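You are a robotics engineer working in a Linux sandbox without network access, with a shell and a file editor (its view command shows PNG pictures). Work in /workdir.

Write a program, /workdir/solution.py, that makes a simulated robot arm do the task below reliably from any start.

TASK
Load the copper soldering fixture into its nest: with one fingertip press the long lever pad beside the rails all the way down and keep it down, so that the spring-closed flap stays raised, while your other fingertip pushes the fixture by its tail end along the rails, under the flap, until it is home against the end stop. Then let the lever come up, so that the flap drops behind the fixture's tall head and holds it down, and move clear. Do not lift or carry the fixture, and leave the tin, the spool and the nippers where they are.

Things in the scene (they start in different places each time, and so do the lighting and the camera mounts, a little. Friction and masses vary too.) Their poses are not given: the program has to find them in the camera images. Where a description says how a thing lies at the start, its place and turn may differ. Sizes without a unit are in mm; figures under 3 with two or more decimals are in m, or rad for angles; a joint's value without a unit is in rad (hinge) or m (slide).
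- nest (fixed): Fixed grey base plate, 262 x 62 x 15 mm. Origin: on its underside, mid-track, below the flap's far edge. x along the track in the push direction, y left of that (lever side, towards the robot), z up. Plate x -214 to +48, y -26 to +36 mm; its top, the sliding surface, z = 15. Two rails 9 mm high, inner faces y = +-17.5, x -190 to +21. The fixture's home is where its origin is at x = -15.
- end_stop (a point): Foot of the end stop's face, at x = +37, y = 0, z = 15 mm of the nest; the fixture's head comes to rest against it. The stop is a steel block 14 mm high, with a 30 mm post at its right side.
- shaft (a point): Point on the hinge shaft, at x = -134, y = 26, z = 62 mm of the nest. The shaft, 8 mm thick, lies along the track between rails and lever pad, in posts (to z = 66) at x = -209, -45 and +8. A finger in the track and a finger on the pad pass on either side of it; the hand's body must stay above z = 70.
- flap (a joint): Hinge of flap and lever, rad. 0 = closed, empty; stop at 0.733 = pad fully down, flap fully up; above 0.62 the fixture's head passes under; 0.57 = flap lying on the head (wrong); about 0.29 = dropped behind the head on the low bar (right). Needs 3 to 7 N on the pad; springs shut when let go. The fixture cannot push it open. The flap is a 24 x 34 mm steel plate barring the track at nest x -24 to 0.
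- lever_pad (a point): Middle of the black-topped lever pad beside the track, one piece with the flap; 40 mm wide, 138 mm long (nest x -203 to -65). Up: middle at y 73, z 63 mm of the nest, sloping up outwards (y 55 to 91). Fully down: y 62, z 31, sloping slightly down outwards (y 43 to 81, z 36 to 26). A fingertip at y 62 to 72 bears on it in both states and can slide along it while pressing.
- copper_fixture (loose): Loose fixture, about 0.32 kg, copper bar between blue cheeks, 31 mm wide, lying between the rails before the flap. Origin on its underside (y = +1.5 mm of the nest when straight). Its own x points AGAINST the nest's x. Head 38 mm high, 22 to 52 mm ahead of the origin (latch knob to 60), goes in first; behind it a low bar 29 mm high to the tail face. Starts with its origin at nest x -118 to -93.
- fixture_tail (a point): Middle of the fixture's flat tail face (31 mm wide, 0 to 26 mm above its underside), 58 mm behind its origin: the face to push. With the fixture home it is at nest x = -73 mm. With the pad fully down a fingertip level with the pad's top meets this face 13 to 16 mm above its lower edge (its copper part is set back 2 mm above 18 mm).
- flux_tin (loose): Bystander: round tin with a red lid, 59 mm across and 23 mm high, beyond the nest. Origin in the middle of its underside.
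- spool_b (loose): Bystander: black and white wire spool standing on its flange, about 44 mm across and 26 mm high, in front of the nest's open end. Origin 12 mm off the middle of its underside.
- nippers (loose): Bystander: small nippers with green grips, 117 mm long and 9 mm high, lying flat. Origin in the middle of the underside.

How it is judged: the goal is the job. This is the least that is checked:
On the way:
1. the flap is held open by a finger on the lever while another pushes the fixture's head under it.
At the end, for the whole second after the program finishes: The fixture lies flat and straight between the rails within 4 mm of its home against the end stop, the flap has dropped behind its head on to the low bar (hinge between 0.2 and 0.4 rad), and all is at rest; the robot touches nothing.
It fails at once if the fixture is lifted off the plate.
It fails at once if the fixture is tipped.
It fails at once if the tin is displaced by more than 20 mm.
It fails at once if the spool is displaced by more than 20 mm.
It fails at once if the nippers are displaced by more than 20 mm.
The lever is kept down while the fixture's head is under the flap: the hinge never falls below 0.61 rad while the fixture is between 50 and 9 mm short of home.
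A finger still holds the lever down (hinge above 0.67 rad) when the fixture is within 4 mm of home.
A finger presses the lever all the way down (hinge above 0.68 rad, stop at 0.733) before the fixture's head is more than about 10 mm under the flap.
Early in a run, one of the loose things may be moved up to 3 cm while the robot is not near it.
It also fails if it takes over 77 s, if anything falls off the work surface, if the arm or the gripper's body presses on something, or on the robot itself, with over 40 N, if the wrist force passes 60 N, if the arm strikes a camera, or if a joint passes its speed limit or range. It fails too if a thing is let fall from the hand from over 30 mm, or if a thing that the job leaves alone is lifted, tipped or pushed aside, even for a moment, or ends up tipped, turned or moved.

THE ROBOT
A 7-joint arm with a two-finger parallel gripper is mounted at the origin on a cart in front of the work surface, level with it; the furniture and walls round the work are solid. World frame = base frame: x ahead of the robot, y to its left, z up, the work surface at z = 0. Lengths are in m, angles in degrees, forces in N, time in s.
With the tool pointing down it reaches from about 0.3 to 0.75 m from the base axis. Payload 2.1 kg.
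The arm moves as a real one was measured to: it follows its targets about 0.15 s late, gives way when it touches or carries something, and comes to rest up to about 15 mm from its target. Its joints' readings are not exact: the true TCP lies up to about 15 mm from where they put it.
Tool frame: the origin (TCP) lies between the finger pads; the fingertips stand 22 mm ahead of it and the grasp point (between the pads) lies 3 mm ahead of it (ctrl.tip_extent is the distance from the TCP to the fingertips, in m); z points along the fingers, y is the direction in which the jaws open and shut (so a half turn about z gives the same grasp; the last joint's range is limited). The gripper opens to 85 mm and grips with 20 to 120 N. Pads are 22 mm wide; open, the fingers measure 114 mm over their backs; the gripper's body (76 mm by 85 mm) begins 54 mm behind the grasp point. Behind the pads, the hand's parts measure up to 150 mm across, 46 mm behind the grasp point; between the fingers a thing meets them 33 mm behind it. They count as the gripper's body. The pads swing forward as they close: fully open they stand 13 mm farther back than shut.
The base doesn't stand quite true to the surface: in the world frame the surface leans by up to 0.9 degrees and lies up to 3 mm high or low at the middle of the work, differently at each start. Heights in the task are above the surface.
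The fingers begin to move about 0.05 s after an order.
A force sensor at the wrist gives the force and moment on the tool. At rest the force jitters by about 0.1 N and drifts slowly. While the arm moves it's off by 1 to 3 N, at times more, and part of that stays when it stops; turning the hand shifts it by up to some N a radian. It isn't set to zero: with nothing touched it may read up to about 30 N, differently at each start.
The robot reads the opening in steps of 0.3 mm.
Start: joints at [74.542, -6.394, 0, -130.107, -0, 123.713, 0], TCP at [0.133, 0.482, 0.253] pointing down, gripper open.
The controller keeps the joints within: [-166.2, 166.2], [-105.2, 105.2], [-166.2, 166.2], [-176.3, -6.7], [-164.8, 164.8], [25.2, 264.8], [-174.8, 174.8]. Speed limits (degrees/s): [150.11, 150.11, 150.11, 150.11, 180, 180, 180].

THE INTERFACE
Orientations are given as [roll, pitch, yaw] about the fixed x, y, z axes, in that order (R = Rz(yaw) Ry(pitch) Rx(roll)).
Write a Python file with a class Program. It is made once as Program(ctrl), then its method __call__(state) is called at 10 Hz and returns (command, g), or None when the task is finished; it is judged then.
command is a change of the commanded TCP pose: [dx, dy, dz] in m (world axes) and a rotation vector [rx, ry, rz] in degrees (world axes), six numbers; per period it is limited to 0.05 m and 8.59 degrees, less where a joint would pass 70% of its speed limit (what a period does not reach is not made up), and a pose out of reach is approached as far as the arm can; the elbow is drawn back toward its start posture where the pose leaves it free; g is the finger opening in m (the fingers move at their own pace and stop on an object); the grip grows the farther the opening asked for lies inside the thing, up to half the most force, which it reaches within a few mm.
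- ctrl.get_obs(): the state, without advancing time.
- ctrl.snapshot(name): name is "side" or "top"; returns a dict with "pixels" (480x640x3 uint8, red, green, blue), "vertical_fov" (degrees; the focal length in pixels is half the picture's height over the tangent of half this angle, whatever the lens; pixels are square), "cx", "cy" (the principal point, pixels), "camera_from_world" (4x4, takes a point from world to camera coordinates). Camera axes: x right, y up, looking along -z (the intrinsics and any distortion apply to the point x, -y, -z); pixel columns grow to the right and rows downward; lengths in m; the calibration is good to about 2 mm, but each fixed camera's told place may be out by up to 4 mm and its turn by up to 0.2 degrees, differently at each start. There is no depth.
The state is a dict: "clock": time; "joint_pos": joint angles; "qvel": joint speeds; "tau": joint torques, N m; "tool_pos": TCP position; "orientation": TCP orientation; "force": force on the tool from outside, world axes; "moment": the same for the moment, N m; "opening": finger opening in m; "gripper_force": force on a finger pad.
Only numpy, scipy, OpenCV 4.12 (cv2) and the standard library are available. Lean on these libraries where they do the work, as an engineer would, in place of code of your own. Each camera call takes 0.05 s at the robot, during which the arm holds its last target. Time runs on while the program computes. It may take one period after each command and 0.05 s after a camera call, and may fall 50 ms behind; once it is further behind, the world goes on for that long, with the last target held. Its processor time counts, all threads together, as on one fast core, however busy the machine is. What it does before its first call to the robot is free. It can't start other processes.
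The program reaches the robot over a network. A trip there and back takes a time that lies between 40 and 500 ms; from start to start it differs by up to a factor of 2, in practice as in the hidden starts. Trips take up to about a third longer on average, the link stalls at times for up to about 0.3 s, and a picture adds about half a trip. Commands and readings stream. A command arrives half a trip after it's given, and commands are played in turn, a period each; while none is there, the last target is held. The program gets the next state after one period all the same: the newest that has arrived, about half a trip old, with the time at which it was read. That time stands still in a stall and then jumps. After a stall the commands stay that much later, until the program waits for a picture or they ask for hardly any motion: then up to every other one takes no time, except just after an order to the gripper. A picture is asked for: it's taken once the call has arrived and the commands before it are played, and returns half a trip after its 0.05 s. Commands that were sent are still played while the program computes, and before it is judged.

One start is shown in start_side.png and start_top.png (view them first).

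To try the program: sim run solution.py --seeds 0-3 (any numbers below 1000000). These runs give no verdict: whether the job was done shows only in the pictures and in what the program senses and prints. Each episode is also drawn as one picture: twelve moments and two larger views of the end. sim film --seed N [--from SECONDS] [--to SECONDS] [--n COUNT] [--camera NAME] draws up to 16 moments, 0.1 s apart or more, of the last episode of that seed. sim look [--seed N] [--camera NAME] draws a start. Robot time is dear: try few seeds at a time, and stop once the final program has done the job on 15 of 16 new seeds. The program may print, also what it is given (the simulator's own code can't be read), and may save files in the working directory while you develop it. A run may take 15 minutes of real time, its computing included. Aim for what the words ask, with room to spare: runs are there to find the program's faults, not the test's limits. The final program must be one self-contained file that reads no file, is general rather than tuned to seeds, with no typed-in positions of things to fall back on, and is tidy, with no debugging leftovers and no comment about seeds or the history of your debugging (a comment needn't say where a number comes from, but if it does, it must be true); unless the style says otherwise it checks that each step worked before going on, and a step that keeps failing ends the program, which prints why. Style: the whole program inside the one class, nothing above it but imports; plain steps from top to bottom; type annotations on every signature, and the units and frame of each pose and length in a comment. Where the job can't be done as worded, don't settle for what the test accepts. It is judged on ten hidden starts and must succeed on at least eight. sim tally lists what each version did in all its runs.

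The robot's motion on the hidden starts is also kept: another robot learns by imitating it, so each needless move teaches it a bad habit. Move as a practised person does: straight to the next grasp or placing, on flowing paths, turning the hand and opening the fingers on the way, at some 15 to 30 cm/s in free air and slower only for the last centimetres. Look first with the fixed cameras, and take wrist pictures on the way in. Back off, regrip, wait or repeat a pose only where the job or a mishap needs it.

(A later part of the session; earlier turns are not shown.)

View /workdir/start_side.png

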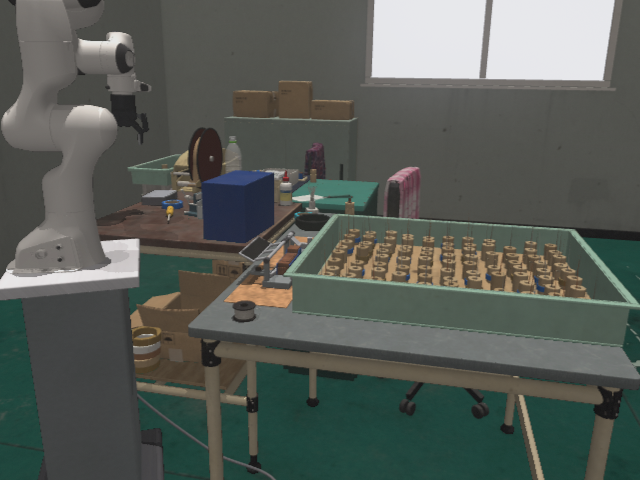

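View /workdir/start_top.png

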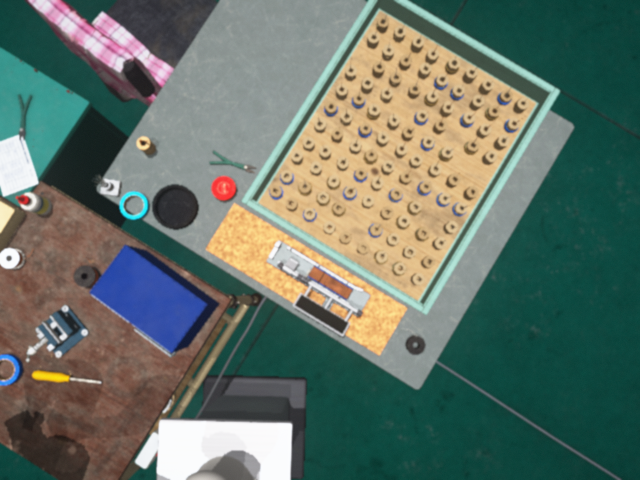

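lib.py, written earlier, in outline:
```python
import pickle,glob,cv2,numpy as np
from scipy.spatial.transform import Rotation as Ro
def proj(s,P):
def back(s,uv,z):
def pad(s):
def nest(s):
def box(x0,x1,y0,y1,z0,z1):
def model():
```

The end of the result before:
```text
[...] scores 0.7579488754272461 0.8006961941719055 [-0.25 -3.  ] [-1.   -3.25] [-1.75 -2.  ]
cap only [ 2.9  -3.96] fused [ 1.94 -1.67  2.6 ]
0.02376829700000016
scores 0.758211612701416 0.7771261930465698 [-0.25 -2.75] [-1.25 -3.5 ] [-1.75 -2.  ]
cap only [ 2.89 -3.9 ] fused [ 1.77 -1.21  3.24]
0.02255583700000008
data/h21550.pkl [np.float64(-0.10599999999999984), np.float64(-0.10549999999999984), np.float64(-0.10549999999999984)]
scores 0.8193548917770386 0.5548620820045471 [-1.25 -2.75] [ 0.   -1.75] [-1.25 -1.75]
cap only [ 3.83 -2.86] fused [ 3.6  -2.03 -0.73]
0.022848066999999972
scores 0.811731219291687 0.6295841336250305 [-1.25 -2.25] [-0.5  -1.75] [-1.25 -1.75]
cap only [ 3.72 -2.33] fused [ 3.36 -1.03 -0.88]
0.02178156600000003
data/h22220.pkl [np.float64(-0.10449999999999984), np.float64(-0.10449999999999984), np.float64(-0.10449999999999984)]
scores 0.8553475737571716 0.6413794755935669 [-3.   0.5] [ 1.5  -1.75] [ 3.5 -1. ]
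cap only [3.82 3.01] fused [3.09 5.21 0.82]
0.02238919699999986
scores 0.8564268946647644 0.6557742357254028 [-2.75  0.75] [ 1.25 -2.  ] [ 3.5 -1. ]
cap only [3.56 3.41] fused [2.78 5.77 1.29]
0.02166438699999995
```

```bash
cd /workdir; cp solution.py see_part.py; cat > move_part.py <<'E'

    # ------------------------------------------------------------------ moving

    def __init__(self, ctrl: Any) -> None:
        self.ctrl = ctrl
        self.steps = self.job()

    def __call__(self, state: dict[str, Any]) -> Order | None:
        self.state = state
        return next(self.steps, None)

    def tips(self) -> np.ndarray:
        """Where the tips are (nest, m)."""
        hand = Rotation.from_euler("xyz", self.state["orientation"], degrees=True)
        tips = self.state["tool_pos"] + hand.apply([0, 0, self.ctrl.tip_extent])
        return (tips - self.nest_origin) @ self.nest_axes + self.hand_error

    def force(self) -> np.ndarray:
        """The contact force on the hand (nest, N)."""
        return (self.state["force"] - self.force_zero) @ self.nest_axes

    def order(self, step: np.ndarray, turn: np.ndarray = np.zeros(3)) -> Order:
        """Moves the target by a step (nest, m) and a turn (world, rad)."""
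        self.target = self.target + step
        return np.r_[self.nest_axes @ step, np.degrees(turn)], self.OPENING

    def glide(self, path: np.ndarray, speed: float, turn: np.ndarray = np.zeros(3)) -> Steps:
        along = np.r_[0, np.cumsum(np.linalg.norm(np.diff(path, axis=0), axis=1))]
        count = int(np.ceil(along[-1] / speed / self.PERIOD)) + 4
        pace = np.minimum(np.minimum(np.arange(1, count + 1), np.arange(count, 0, -1)), 5)
        for share, done in zip(pace / pace.sum(), np.cumsum(pace) / pace.sum()):
            place = np.array([np.interp(done * along[-1], along, axis) for axis in path.T])
            yield self.order(place - self.target, share * turn)

    def swoop(self, goal: np.ndarray) -> np.ndarray:
        t = np.linspace(0, 1, 100)[:, None]
        return self.target + (goal - self.target) * np.hstack([1 - (1 - t) ** 3] * 2 + [t ** 3])

    def job(self) -> Steps:
        top, side = self.ctrl.snapshot("top"), self.ctrl.snapshot("side")
        self.find_nest(top)
        self.side_shift, _ = self.match(side, self.pad_pattern(0), 9, np.zeros(2))
        self.hand_error = np.zeros(3)
        self.target = self.tips()
        fx = self.find_fixture(top)
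        goal = np.array([fx - self.TAIL_BEHIND - self.FINGER_HALF_WIDTH - self.TAIL_GAP, self.TIPS_Y, self.HOVER_Z])
        a, b = self.to_world(self.target), self.to_world(goal)
        t = np.linspace(0, 1, 100)
        ground = np.exp(np.log(complex(*a[:2])) + np.log(complex(*b[:2]) / complex(*a[:2])) * (1 - (1 - t) ** 3))
        path = (np.c_[ground.real, ground.imag, a[2] + (b[2] - a[2]) * t ** 3] - self.nest_origin) @ self.nest_axes
        hand = Rotation.from_euler("xyz", self.state["orientation"], degrees=True)
        turn = (Rotation.from_matrix(self.nest_axes * [1, -1, -1]) * hand.inv()).as_rotvec()
        yield from self.glide(path, 0.28, turn)
        side, top = self.ctrl.snapshot("side"), self.ctrl.snapshot("top")
        self.state = self.ctrl.get_obs()
        self.force_zero = self.state["force"]
        self.hand_error = self.measure_hand_error(top, side)
        print("fixture", fx, self.find_fixture(top))
        self.target = self.tips()
        goal[2] = self.PAD_DOWN_Z
        yield from self.glide(self.swoop(goal), 0.06)
        for _ in range(20):
            yield self.order(np.array([0, 0, np.clip((self.force()[2] - 12) * 0.0001, -0.001, 0.001)]))
        self.ctrl.snapshot("side")
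        for _ in range(80):
            if self.target[0] > -0.084 + 0.03 or self.force()[0] < -22:
                break
            vx = 0.004 if self.target[0] < -0.094 else 0.0015
            yield self.order(np.array([vx, 0, np.clip((self.force()[2] - 12) * 0.0001, -0.001, 0.001)]))
        for _ in range(5):
            yield self.order(np.zeros(3))
        self.ctrl.snapshot("side")
        yield self.order(np.zeros(3))
        yield from self.glide(np.array([self.target, self.tips() - [0.006, 0, 0], self.tips() + [-0.01, 0, 0.04], [-0.125, self.TIPS_Y, self.CLEAR_Z]]), 0.1)
        side, top = self.ctrl.snapshot("side"), self.ctrl.snapshot("top")
        print("end", self.find_fixture(top), [(h, self.match(side, self.pad_pattern(h), 1, self.side_shift)[1]) for h in (0, .1, .2, .25, .3, .35, .4, .57)])
E
cat > wrap.py <<'E'

import pickle
Base=Program
class Spy:
    def __init__(s,c): s.c=c; s.tip_extent=c.tip_extent; s.pics=[]
    def get_obs(s): return s.c.get_obs()
    def snapshot(s,n):
        p=s.c.snapshot(n); s.pics.append((n,p,s.c.get_obs())); return p
class Program(Base):
    def __init__(s,c): s.spy=Spy(c); s.log=[]; super().__init__(s.spy)
    def __call__(s,st):
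        r=super().__call__(st)
        try: s.log.append(dict(st=s.state,tips=s.tips(),target=s.target.copy(),f=s.force() if hasattr(s,'force_zero') else np.zeros(3)))
        except Exception: pass
        if r is None:
            k='%05d'%int(abs(s.spy.pics[0][1]['camera_from_world'][0,3])*1e5); print('key',k)
            pickle.dump(dict(log=s.log,pics=s.spy.pics,o=s.nest_origin,R=s.nest_axes,e=s.hand_error,ss=s.side_shift),open(f'data/r{k}.pkl','wb'))
        return r
E
cat > log.py <<'E'
from lib import *
import sys
np.set_printoptions(suppress=True,linewidth=200,formatter={'float':lambda x:'%6.1f'%x})
d=pickle.load(open(f'data/r{sys.argv[1]}.pkl','rb'))
for l in d['log'][int(sys.argv[2]) if len(sys.argv)>2 else 33:]:
    s=l['st'];print('%5.2f'%s['clock'],l['target']*1e3,l['tips']*1e3,l['f'],s['orientation'],'%.1f'%(s['opening']*1e3))
E
cat see_part.py move_part.py wrap.py > dev.py; sim run dev.py --seeds 0; python3 log.py 21550
```

```text
seed 0: ran (19.52 s)
  peaks (forces smoothed over 0.04 s; joint_speed as a share of its limit): {'wrist_N': 28.06, 'joint_speed': 0.19}
  printed:
    scores 0.8214220404624939 0.6762599349021912 [-0.75 -2.  ] [-1.75 -7.25] [-1.25 -1.75]
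    cap only [ 3.07562539 -2.43184785] fused [ 2.22146288  0.59998917 12.50648019]
    fixture -0.10599999999999984 -0.10549999999999984
    end -0.016499999999999772 [(0, 0.11834027618169785), (0.1, 0.46237239241600037), (0.2, 0.8251706957817078), (0.25, 0.8690861463546753), (0.3, 0.8799006342887878), (0.35, 0.8523645997047424), (0.4, 0.6529589295387268), (0.57, 0.17712408304214478)]
    key 21550
seed 0 drawn, picture: /workdir/pics/film_14_0.png
1 run
 3.94 [-149.7   35.5  190.7] [ -26.4   65.2  220.2] [   0.0    0.0    0.0] [-178.8   -0.3   63.2] 58.0
 4.05 [-170.8   34.3  173.7] [ -54.5   56.1  217.6] [   0.0    0.0    0.0] [-178.7   -0.2   62.8] 58.0
 4.14 [-182.3   34.0  149.3] [ -78.7   49.9  214.3] [   0.0    0.0    0.0] [-178.7   -0.1   62.5] 58.0
 4.25 [-185.4   34.0  127.7] [-107.6   44.4  208.9] [   0.0    0.0    0.0] [-178.7   -0.0   62.2] 58.0
 4.35 [-185.9   34.0  111.4] [-134.3   41.2  201.7] [   0.0    0.0    0.0] [-178.7    0.2   61.9] 58.0
 4.44 [-186.0   34.0  100.5] [-157.7   39.9  192.1] [   0.0    0.0    0.0] [-178.7    0.4   61.7] 58.0
 4.55 [-186.0   34.0   95.0] [-178.5   40.6  174.1] [   0.0    0.0    0.0] [-178.7    0.3   61.4] 58.0
 5.41 [-186.6   37.6  104.6] [-186.7   38.8  104.6] [   0.0    0.0    0.0] [-178.8    0.9   60.8] 58.0
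 5.50 [-186.3   35.9  103.2] [-186.5   38.8  104.6] [  -0.3   -0.1   -0.1] [-178.8    0.9   60.8] 58.0
 5.61 [-186.2   35.0   99.8] [-186.5   38.8  104.6] [  -0.2   -0.2    0.2] [-178.8    0.9   60.8] 58.0
 5.71 [-186.1   34.6   95.1] [-186.5   38.8  104.6] [  -0.3   -0.3    0.2] [-178.8    0.9   60.8] 58.0
 5.79 [-186.1   34.3   89.2] [-186.3   38.7  104.6] [  -0.5   -0.3    0.3] [-178.8    0.8   60.8] 58.0
 5.91 [-186.0   34.2   83.4] [-185.5   37.9  104.7] [  -0.3   -0.4    0.2] [-178.8    0.7   60.8] 58.0
 6.01 [-186.0   34.1   77.5] [-184.8   37.4  104.5] [   0.0   -0.1    0.2] [-178.8    0.6   60.9] 58.0
 6.11 [-186.0   34.1   71.6] [-184.4   37.3  103.4] [  -0.1   -0.1    0.5] [-178.9    0.5   60.8] 58.0
 6.19 [-186.0   34.0   65.7] [-184.2   37.0  100.9] [  -0.6   -0.3    0.7] [-178.9    0.4   60.8] 58.0
 6.31 [-186.0   34.0   59.9] [-184.2   36.8   94.3] [  -0.9    0.2    0.4] [-178.8    0.4   60.8] 58.0
 6.41 [-186.0   34.0   54.0] [-184.3   36.7   87.3] [  -0.3   -0.1    0.1] [-178.7    0.5   60.8] 58.0
 6.51 [-186.0   34.0   48.1] [-184.3   36.6   80.3] [  -1.0    0.6   -0.1] [-178.7    0.5   60.8] 58.0
 6.61 [-186.0   34.0   42.2] [-184.2   36.6   74.5] [  -0.4    0.3    2.2] [-178.7    0.5   60.8] 58.0
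 6.70 [-186.0   34.0   37.5] [-184.2   36.3   70.5] [   0.2   -0.8    3.1] [-178.7    0.5   60.8] 58.0
 6.78 [-186.0   34.0   34.0] [-184.1   35.7   66.9] [  -0.6   -0.4    3.2] [-178.8    0.4   60.8] 58.0
 6.89 [-186.0   34.0   31.7] [-184.0   34.5   61.9] [  -0.3   -2.0    5.1] [-179.1    0.4   60.8] 58.0
 7.00 [-186.0   34.0   30.5] [-183.8   32.4   57.0] [  -0.0   -2.9    6.4] [-179.5    0.4   60.8] 58.0
 7.08 [-186.0   34.0   30.1] [-183.7   30.6   53.9] [   0.1   -3.6    7.8] [-179.8    0.3   60.8] 58.0
 7.21 [-186.0   34.0   29.8] [-183.6   28.1   50.4] [   0.0   -4.0    9.5] [ 179.8    0.3   60.8] 58.0
 7.31 [-186.0   34.0   29.7] [-183.6   26.6   48.6] [  -0.2   -4.6   10.5] [ 179.7    0.2   60.7] 58.0
 7.40 [-186.0   34.0   30.2] [-183.6   26.2   48.2] [  -0.2   -1.0   17.6] [ 179.6    0.1   60.7] 58.0
 7.51 [-186.0   34.0   31.0] [-183.6   26.2   48.0] [  -0.8    0.1   19.5] [ 179.7   -0.0   60.6] 58.0
 7.61 [-186.0   34.0   31.8] [-183.7   26.2   48.0] [  -1.1    0.1   19.6] [ 179.7   -0.1   60.5] 58.0
 7.69 [-186.0   34.0   32.5] [-183.7   26.2   48.0] [  -1.2    0.0   19.8] [ 179.7   -0.2   60.5] 58.0
 7.81 [-186.0   34.0   33.3] [-183.7   26.2   48.0] [  -1.5    0.0   19.2] [ 179.7   -0.4   60.4] 58.0
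 7.89 [-186.0   34.0   34.0] [-183.7   26.2   48.0] [  -1.7    0.1   19.1] [ 179.7   -0.5   60.3] 58.0
 8.01 [-186.0   34.0   34.6] [-183.7   26.1   48.1] [  -1.9    0.2   18.2] [ 179.7   -0.5   60.4] 58.0
 8.11 [-186.0   34.0   35.1] [-183.7   26.1   48.1] [  -1.7    0.1   17.5] [ 179.7   -0.6   60.5] 58.0
 8.21 [-186.0   34.0   35.6] [-183.6   26.1   48.1] [  -1.7    0.3   16.9] [ 179.7   -0.6   60.6] 58.0
 8.30 [-186.0   34.0   36.0] [-183.5   26.1   48.2] [  -1.6   -0.1   16.1] [ 179.7   -0.6   60.7] 58.0
 8.38 [-186.0   34.0   36.4] [-183.5   26.1   48.2] [  -1.7    0.2   15.8] [ 179.7   -0.6   60.9] 58.0
 8.51 [-186.0   34.0   36.7] [-183.4   26.1   48.2] [  -1.3    0.1   14.9] [ 179.7   -0.6   61.0] 58.0
 8.59 [-186.0   34.0   37.0] [-183.4   26.1   48.2] [  -1.4   -0.1   14.4] [ 179.7   -0.6   61.1] 58.0
 8.70 [-186.0   34.0   37.2] [-183.3   26.1   48.3] [  -1.4   -0.2   14.1] [ 179.7   -0.6   61.2] 58.0
 8.81 [-186.0   34.0   37.3] [-183.3   26.1   48.3] [  -1.3   -0.3   13.6] [ 179.7   -0.6   61.4] 58.0
 8.89 [-186.0   34.0   37.5] [-183.2   26.1   48.3] [  -1.3   -0.2   13.4] [ 179.7   -0.6   61.4] 58.0
 9.01 [-186.0   34.0   37.6] [-183.2   26.1   48.3] [  -1.3   -0.3   13.1] [ 179.7   -0.6   61.6] 58.0
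 9.11 [-182.0   34.0   37.7] [-183.1   26.1   48.3] [  -1.4   -0.3   12.8] [ 179.7   -0.7   61.6] 58.0
 9.59 [-178.0   34.0   37.7] [-183.0   26.2   48.3] [  -1.1   -0.7   12.3] [ 179.7   -0.7   62.0] 58.0
 9.70 [-174.0   34.0   37.7] [-183.0   26.2   48.3] [  -1.2   -0.6   12.4] [ 179.7   -0.7   62.0] 58.0
 9.80 [-170.0   34.0   37.8] [-183.0   26.2   48.3] [  -1.4   -0.6   12.2] [ 179.7   -0.7   62.0] 58.0
 9.90 [-166.0   34.0   37.8] [-182.7   26.2   48.3] [  -4.1   -0.5   12.2] [ 179.7   -0.6   62.1] 58.0
10.00 [-162.0   34.0   37.8] [-182.4   26.2   48.3] [  -6.6   -1.0   12.1] [ 179.7   -0.4   62.2] 58.0
10.08 [-158.0   34.0   37.7] [-181.8   26.2   48.3] [  -7.0    0.9   11.5] [ 179.7   -0.3   62.3] 58.0
10.18 [-154.0   34.0   37.7] [-179.8   26.4   48.2] [  -8.4    2.3   12.0] [ 179.8   -0.2   62.4] 58.0
10.29 [-150.0   34.0   37.9] [-176.7   26.5   48.1] [ -12.5    2.9   13.7] [ 179.8   -0.1   62.5] 58.0
10.40 [-146.0   34.0   38.1] [-175.8   26.6   48.1] [ -12.7    2.9   14.3] [ 179.8    0.1   62.5] 58.0
10.49 [-142.0   34.0   38.3] [-174.8   26.6   48.1] [ -12.3    2.5   14.0] [ 179.8    0.1   62.4] 58.0
10.58 [-138.0   34.0   38.6] [-170.9   26.7   48.1] [ -12.0    2.6   14.4] [ 179.8    0.1   62.3] 58.0
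10.70 [-134.0   34.0   38.8] [-164.9   26.9   48.1] [ -11.4    1.7   14.2] [ 179.8   -0.0   62.3] 58.0
10.78 [-130.0   34.0   38.9] [-161.2   27.0   48.1] [ -11.6    2.4   13.3] [ 179.8   -0.1   62.2] 58.0
10.88 [-126.0   34.0   39.0] [-157.2   27.2   48.1] [ -10.7    1.8   13.0] [ 179.8   -0.1   62.2] 58.0
11.00 [-122.0   34.0   38.8] [-152.8   27.4   48.1] [ -11.1   -0.8   10.1] [ 179.8   -0.1   62.0] 58.0
11.10 [-118.0   34.0   38.4] [-148.8   27.4   48.2] [ -10.9   -2.0    8.0] [ 179.8   -0.2   61.9] 58.0
11.20 [-114.0   34.0   37.8] [-143.5   27.6   48.3] [  -8.7   -0.9    6.2] [ 179.8   -0.2   61.9] 58.0
11.29 [-110.0   34.0   37.3] [-137.7   28.1   48.3] [  -8.5   -1.6    6.1] [ 179.8   -0.3   61.9] 58.0
11.39 [-106.0   34.0   36.7] [-132.4   28.7   48.2] [  -8.0   -1.9    6.1] [ 179.8   -0.4   61.9] 58.0
11.50 [-102.0   34.0   36.0] [-128.3   29.1   48.3] [  -8.1   -1.9    5.0] [ 179.8   -0.4   61.8] 58.0
11.60 [ -98.0   34.0   35.4] [-125.2   29.3   48.3] [ -12.2   -2.1    6.2] [ 179.8   -0.4   61.8] 58.0
11.68 [ -94.0   34.0   35.0] [-125.0   29.3   48.2] [ -12.4   -1.4    7.7] [ 179.8   -0.2   61.6] 58.0
11.78 [ -92.5   34.0   34.5] [-124.5   29.3   48.2] [ -10.4   -1.3    7.7] [ 179.8   -0.1   61.4] 58.0
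11.88 [ -91.0   34.0   34.1] [-118.0   29.3   48.2] [ -10.0   -1.7    7.3] [ 179.8   -0.2   61.6] 58.0
12.00 [ -89.5   34.0   33.7] [-109.2   29.7   47.8] [  -8.6   -1.3    8.1] [ 179.8   -0.3   61.8] 58.0
12.09 [ -88.0   34.0   33.4] [-105.5   29.8   47.8] [  -9.4   -1.3    8.8] [ 179.8   -0.3   61.9] 58.0
12.20 [ -86.5   34.0   33.2] [-104.1   29.8   47.7] [  -9.5   -0.7   10.0] [ 179.7   -0.3   61.8] 58.0
12.29 [ -85.0   34.0   33.0] [-103.9   29.8   47.7] [ -10.9   -0.1   10.5] [ 179.7   -0.2   61.9] 58.0
12.39 [ -83.5   34.0   32.9] [-103.9   29.8   47.7] [ -11.6   -0.0   10.8] [ 179.7   -0.2   61.8] 58.0
12.48 [ -82.0   34.0   32.8] [-102.6   29.8   47.7] [ -10.4   -0.1   11.2] [ 179.7   -0.2   61.8] 58.0
12.59 [ -80.5   34.0   32.7] [-100.4   29.8   47.7] [ -10.2    0.0   11.3] [ 179.7   -0.2   61.8] 58.0
12.70 [ -79.0   34.0   32.7] [ -98.6   29.7   47.7] [ -11.2   -0.2   11.6] [ 179.7   -0.2   61.8] 58.0
12.78 [ -77.5   34.0   32.7] [ -97.7   29.7   47.7] [ -10.6    0.2   11.9] [ 179.7   -0.2   61.8] 58.0
12.90 [ -76.0   34.0   32.7] [ -96.4   29.7   47.7] [ -11.7    0.1   11.9] [ 179.7   -0.2   61.8] 58.0
12.99 [ -74.5   34.0   32.7] [ -95.2   29.7   47.7] [ -11.2   -0.2   12.1] [ 179.6   -0.2   61.8] 58.0
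13.07 [ -73.0   34.0   32.7] [ -93.8   29.7   47.8] [ -11.5   -0.2   12.1] [ 179.6   -0.2   61.8] 58.0
13.20 [ -71.5   34.0   32.7] [ -91.9   29.6   47.8] [ -10.8    0.2   12.4] [ 179.6   -0.2   61.9] 58.0
13.28 [ -70.0   34.0   32.7] [ -90.8   29.6   47.8] [ -12.0    0.3   12.1] [ 179.6   -0.1   61.9] 58.0
13.39 [ -68.5   34.0   32.8] [ -89.5   29.6   47.8] [ -12.1    0.1   12.4] [ 179.6   -0.1   61.9] 58.0
13.49 [ -67.0   34.0   32.8] [ -88.1   29.6   47.8] [ -12.4    0.8   12.3] [ 179.6   -0.1   61.9] 58.0
13.60 [ -65.5   34.0   32.8] [ -86.5   29.6   47.8] [ -13.3    0.3   12.4] [ 179.6   -0.1   61.9] 58.0
13.70 [ -64.0   34.0   33.0] [ -86.4   29.5   47.8] [ -13.8    0.6   13.2] [ 179.5   -0.1   61.8] 58.0
13.80 [ -62.5   34.0   33.1] [ -86.3   29.5   47.8] [ -15.0    0.8   13.4] [ 179.5   -0.0   61.8] 58.0
13.90 [ -61.0   34.0   33.3] [ -86.3   29.5   47.8] [ -15.9    1.0   13.6] [ 179.5    0.0   61.8] 58.0
14.00 [ -59.5   34.0   33.4] [ -86.2   29.5   47.8] [ -16.8    1.1   13.7] [ 179.5    0.1   61.8] 58.0
14.10 [ -58.0   34.0   33.6] [ -86.1   29.5   47.9] [ -17.7    1.4   13.7] [ 179.5    0.2   61.7] 58.0
14.20 [ -56.5   34.0   33.8] [ -86.0   29.5   47.9] [ -18.9    1.3   13.6] [ 179.5    0.2   61.6] 58.0
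14.28 [ -55.0   34.0   33.9] [ -85.9   29.5   47.9] [ -19.6    1.4   13.5] [ 179.5    0.3   61.5] 58.0
14.38 [ -53.5   34.0   34.1] [ -85.8   29.5   47.9] [ -21.0    1.5   13.6] [ 179.5    0.3   61.4] 58.0
14.49 [ -53.5   34.0   34.1] [ -85.6   29.5   47.9] [ -21.9    1.6   13.7] [ 179.4    0.4   61.3] 58.0
14.59 [ -53.5   34.0   34.1] [ -85.6   29.5   47.9] [ -23.0    1.7   13.6] [ 179.4    0.4   61.2] 58.0
14.69 [ -53.5   34.0   34.1] [ -85.4   29.5   48.0] [ -24.0    1.7   13.4] [ 179.4    0.5   61.1] 58.0
14.80 [ -53.5   34.0   34.1] [ -85.2   29.5   48.0] [ -24.9    1.5   13.1] [ 179.4    0.5   61.0] 58.0
14.90 [ -53.5   34.0   34.1] [ -85.2   29.5   48.0] [ -25.2    1.6   13.1] [ 179.4    0.6   60.9] 58.0
14.98 [ -53.5   34.0   34.1] [ -85.2   29.5   48.0] [ -25.0    1.5   13.1] [ 179.4    0.6   60.9] 58.0
15.45 [ -55.3   33.8   34.7] [ -85.2   29.5   48.0] [ -25.0    1.4   13.1] [ 179.4    0.6   60.9] 58.0
15.54 [ -58.8   33.4   36.0] [ -85.2   29.5   48.0] [ -25.1    1.5   13.1] [ 179.4    0.6   60.9] 58.0
15.68 [ -64.0   32.8   37.9] [ -85.2   29.5   48.0] [ -25.1    1.4   13.2] [ 179.4    0.6   60.9] 58.0
15.77 [ -71.0   31.9   40.5] [ -85.2   29.5   48.0] [ -25.2    1.4   13.2] [ 179.4    0.6   60.9] 58.0
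15.87 [ -79.8   30.9   43.8] [ -85.2   29.5   48.0] [ -24.0    1.6   12.7] [ 179.4    0.6   60.9] 58.0
15.97 [ -88.5   29.8   47.0] [ -85.3   29.5   48.0] [ -21.8    2.0   12.1] [ 179.4    0.6   60.8] 58.0
16.07 [ -91.9   29.5   54.4] [ -85.5   29.5   48.1] [ -18.4    2.1   10.8] [ 179.4    0.6   60.8] 58.0
16.15 [ -92.8   29.5   63.7] [ -85.7   29.4   48.1] [ -14.8    2.3    9.4] [ 179.5    0.6   60.8] 58.0
16.26 [ -93.7   29.5   73.1] [ -86.1   29.3   48.2] [  -8.0    2.8    6.9] [ 179.5    0.6   60.8] 58.0
16.36 [ -94.7   29.5   82.4] [ -86.5   29.2   48.3] [  -1.8    3.2    4.3] [ 179.5    0.6   60.7] 58.0
16.40 [ -97.1   29.8   91.3] [ -86.6   29.2   48.4] [  -0.2    3.8    3.1] [ 179.5    0.5   60.6] 58.0
16.57 [-101.8   30.5   99.4] [ -88.2   25.8   53.3] [  -0.1    2.5    1.4] [ 179.5    0.3   60.7] 58.0
16.67 [-106.4   31.2  107.5] [ -89.6   22.7   61.3] [   0.1    1.0    1.7] [ 179.2    0.3   60.7] 58.0
16.77 [-111.1   31.9  115.6] [ -90.8   20.4   71.9] [  -0.5    0.1    0.2] [ 179.0    0.3   60.7] 58.0
16.88 [-115.7   32.6  123.8] [ -91.9   19.2   82.9] [  -0.1   -0.7    0.4] [ 178.9    0.2   60.7] 58.0
16.96 [-119.4   33.2  130.3] [ -93.8   19.3   90.4] [  -0.4   -0.2   -0.0] [ 178.9    0.2   60.7] 58.0
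17.07 [-122.2   33.6  135.1] [ -98.8   19.6  100.0] [  -0.2   -0.9    0.6] [ 179.0    0.2   60.7] 58.0
17.14 [-124.1   33.9  138.4] [-102.3   19.7  105.2] [   0.6   -0.2    0.4] [ 179.0    0.2   60.7] 58.0
17.27 [-125.0   34.0  140.0] [-108.9   20.0  115.1] [  -0.4   -0.4    0.4] [ 179.1    0.3   60.6] 58.0
17.36 [-125.0   34.0  140.0] [-113.1   20.5  122.4] [  -0.8   -0.1   -0.2] [ 179.1    0.3   60.6] 58.0
```

View /workdir/pics/film_14_0.png

```bash
cd /workdir; cat > pics.py <<'E'
from lib import *
import sys
rows=[]
for k in sys.argv[1:]:
    d=pickle.load(open(f'data/r{k}.pkl','rb'));m=d['o']+d['R']@[-.1,.03,.05]
    row=[]
    for n,p,st in d['pics'][2:8]:
        im=draw(p,[],proj(p,m)[0],*((60,60,3) if n=='top' else (45,45,4)))
        row.append(im if n=='top' else np.clip(im*1.7,0,255).astype(np.uint8))
    rows.append(np.hstack(row))
w=max(r.shape[1] for r in rows)
cv2.imwrite('t.png',np.vstack([np.pad(r,((0,0),(0,w-r.shape[1]),(0,0))) for r in rows]))
E
python3 pics.py 21550
```

View /workdir/t.png

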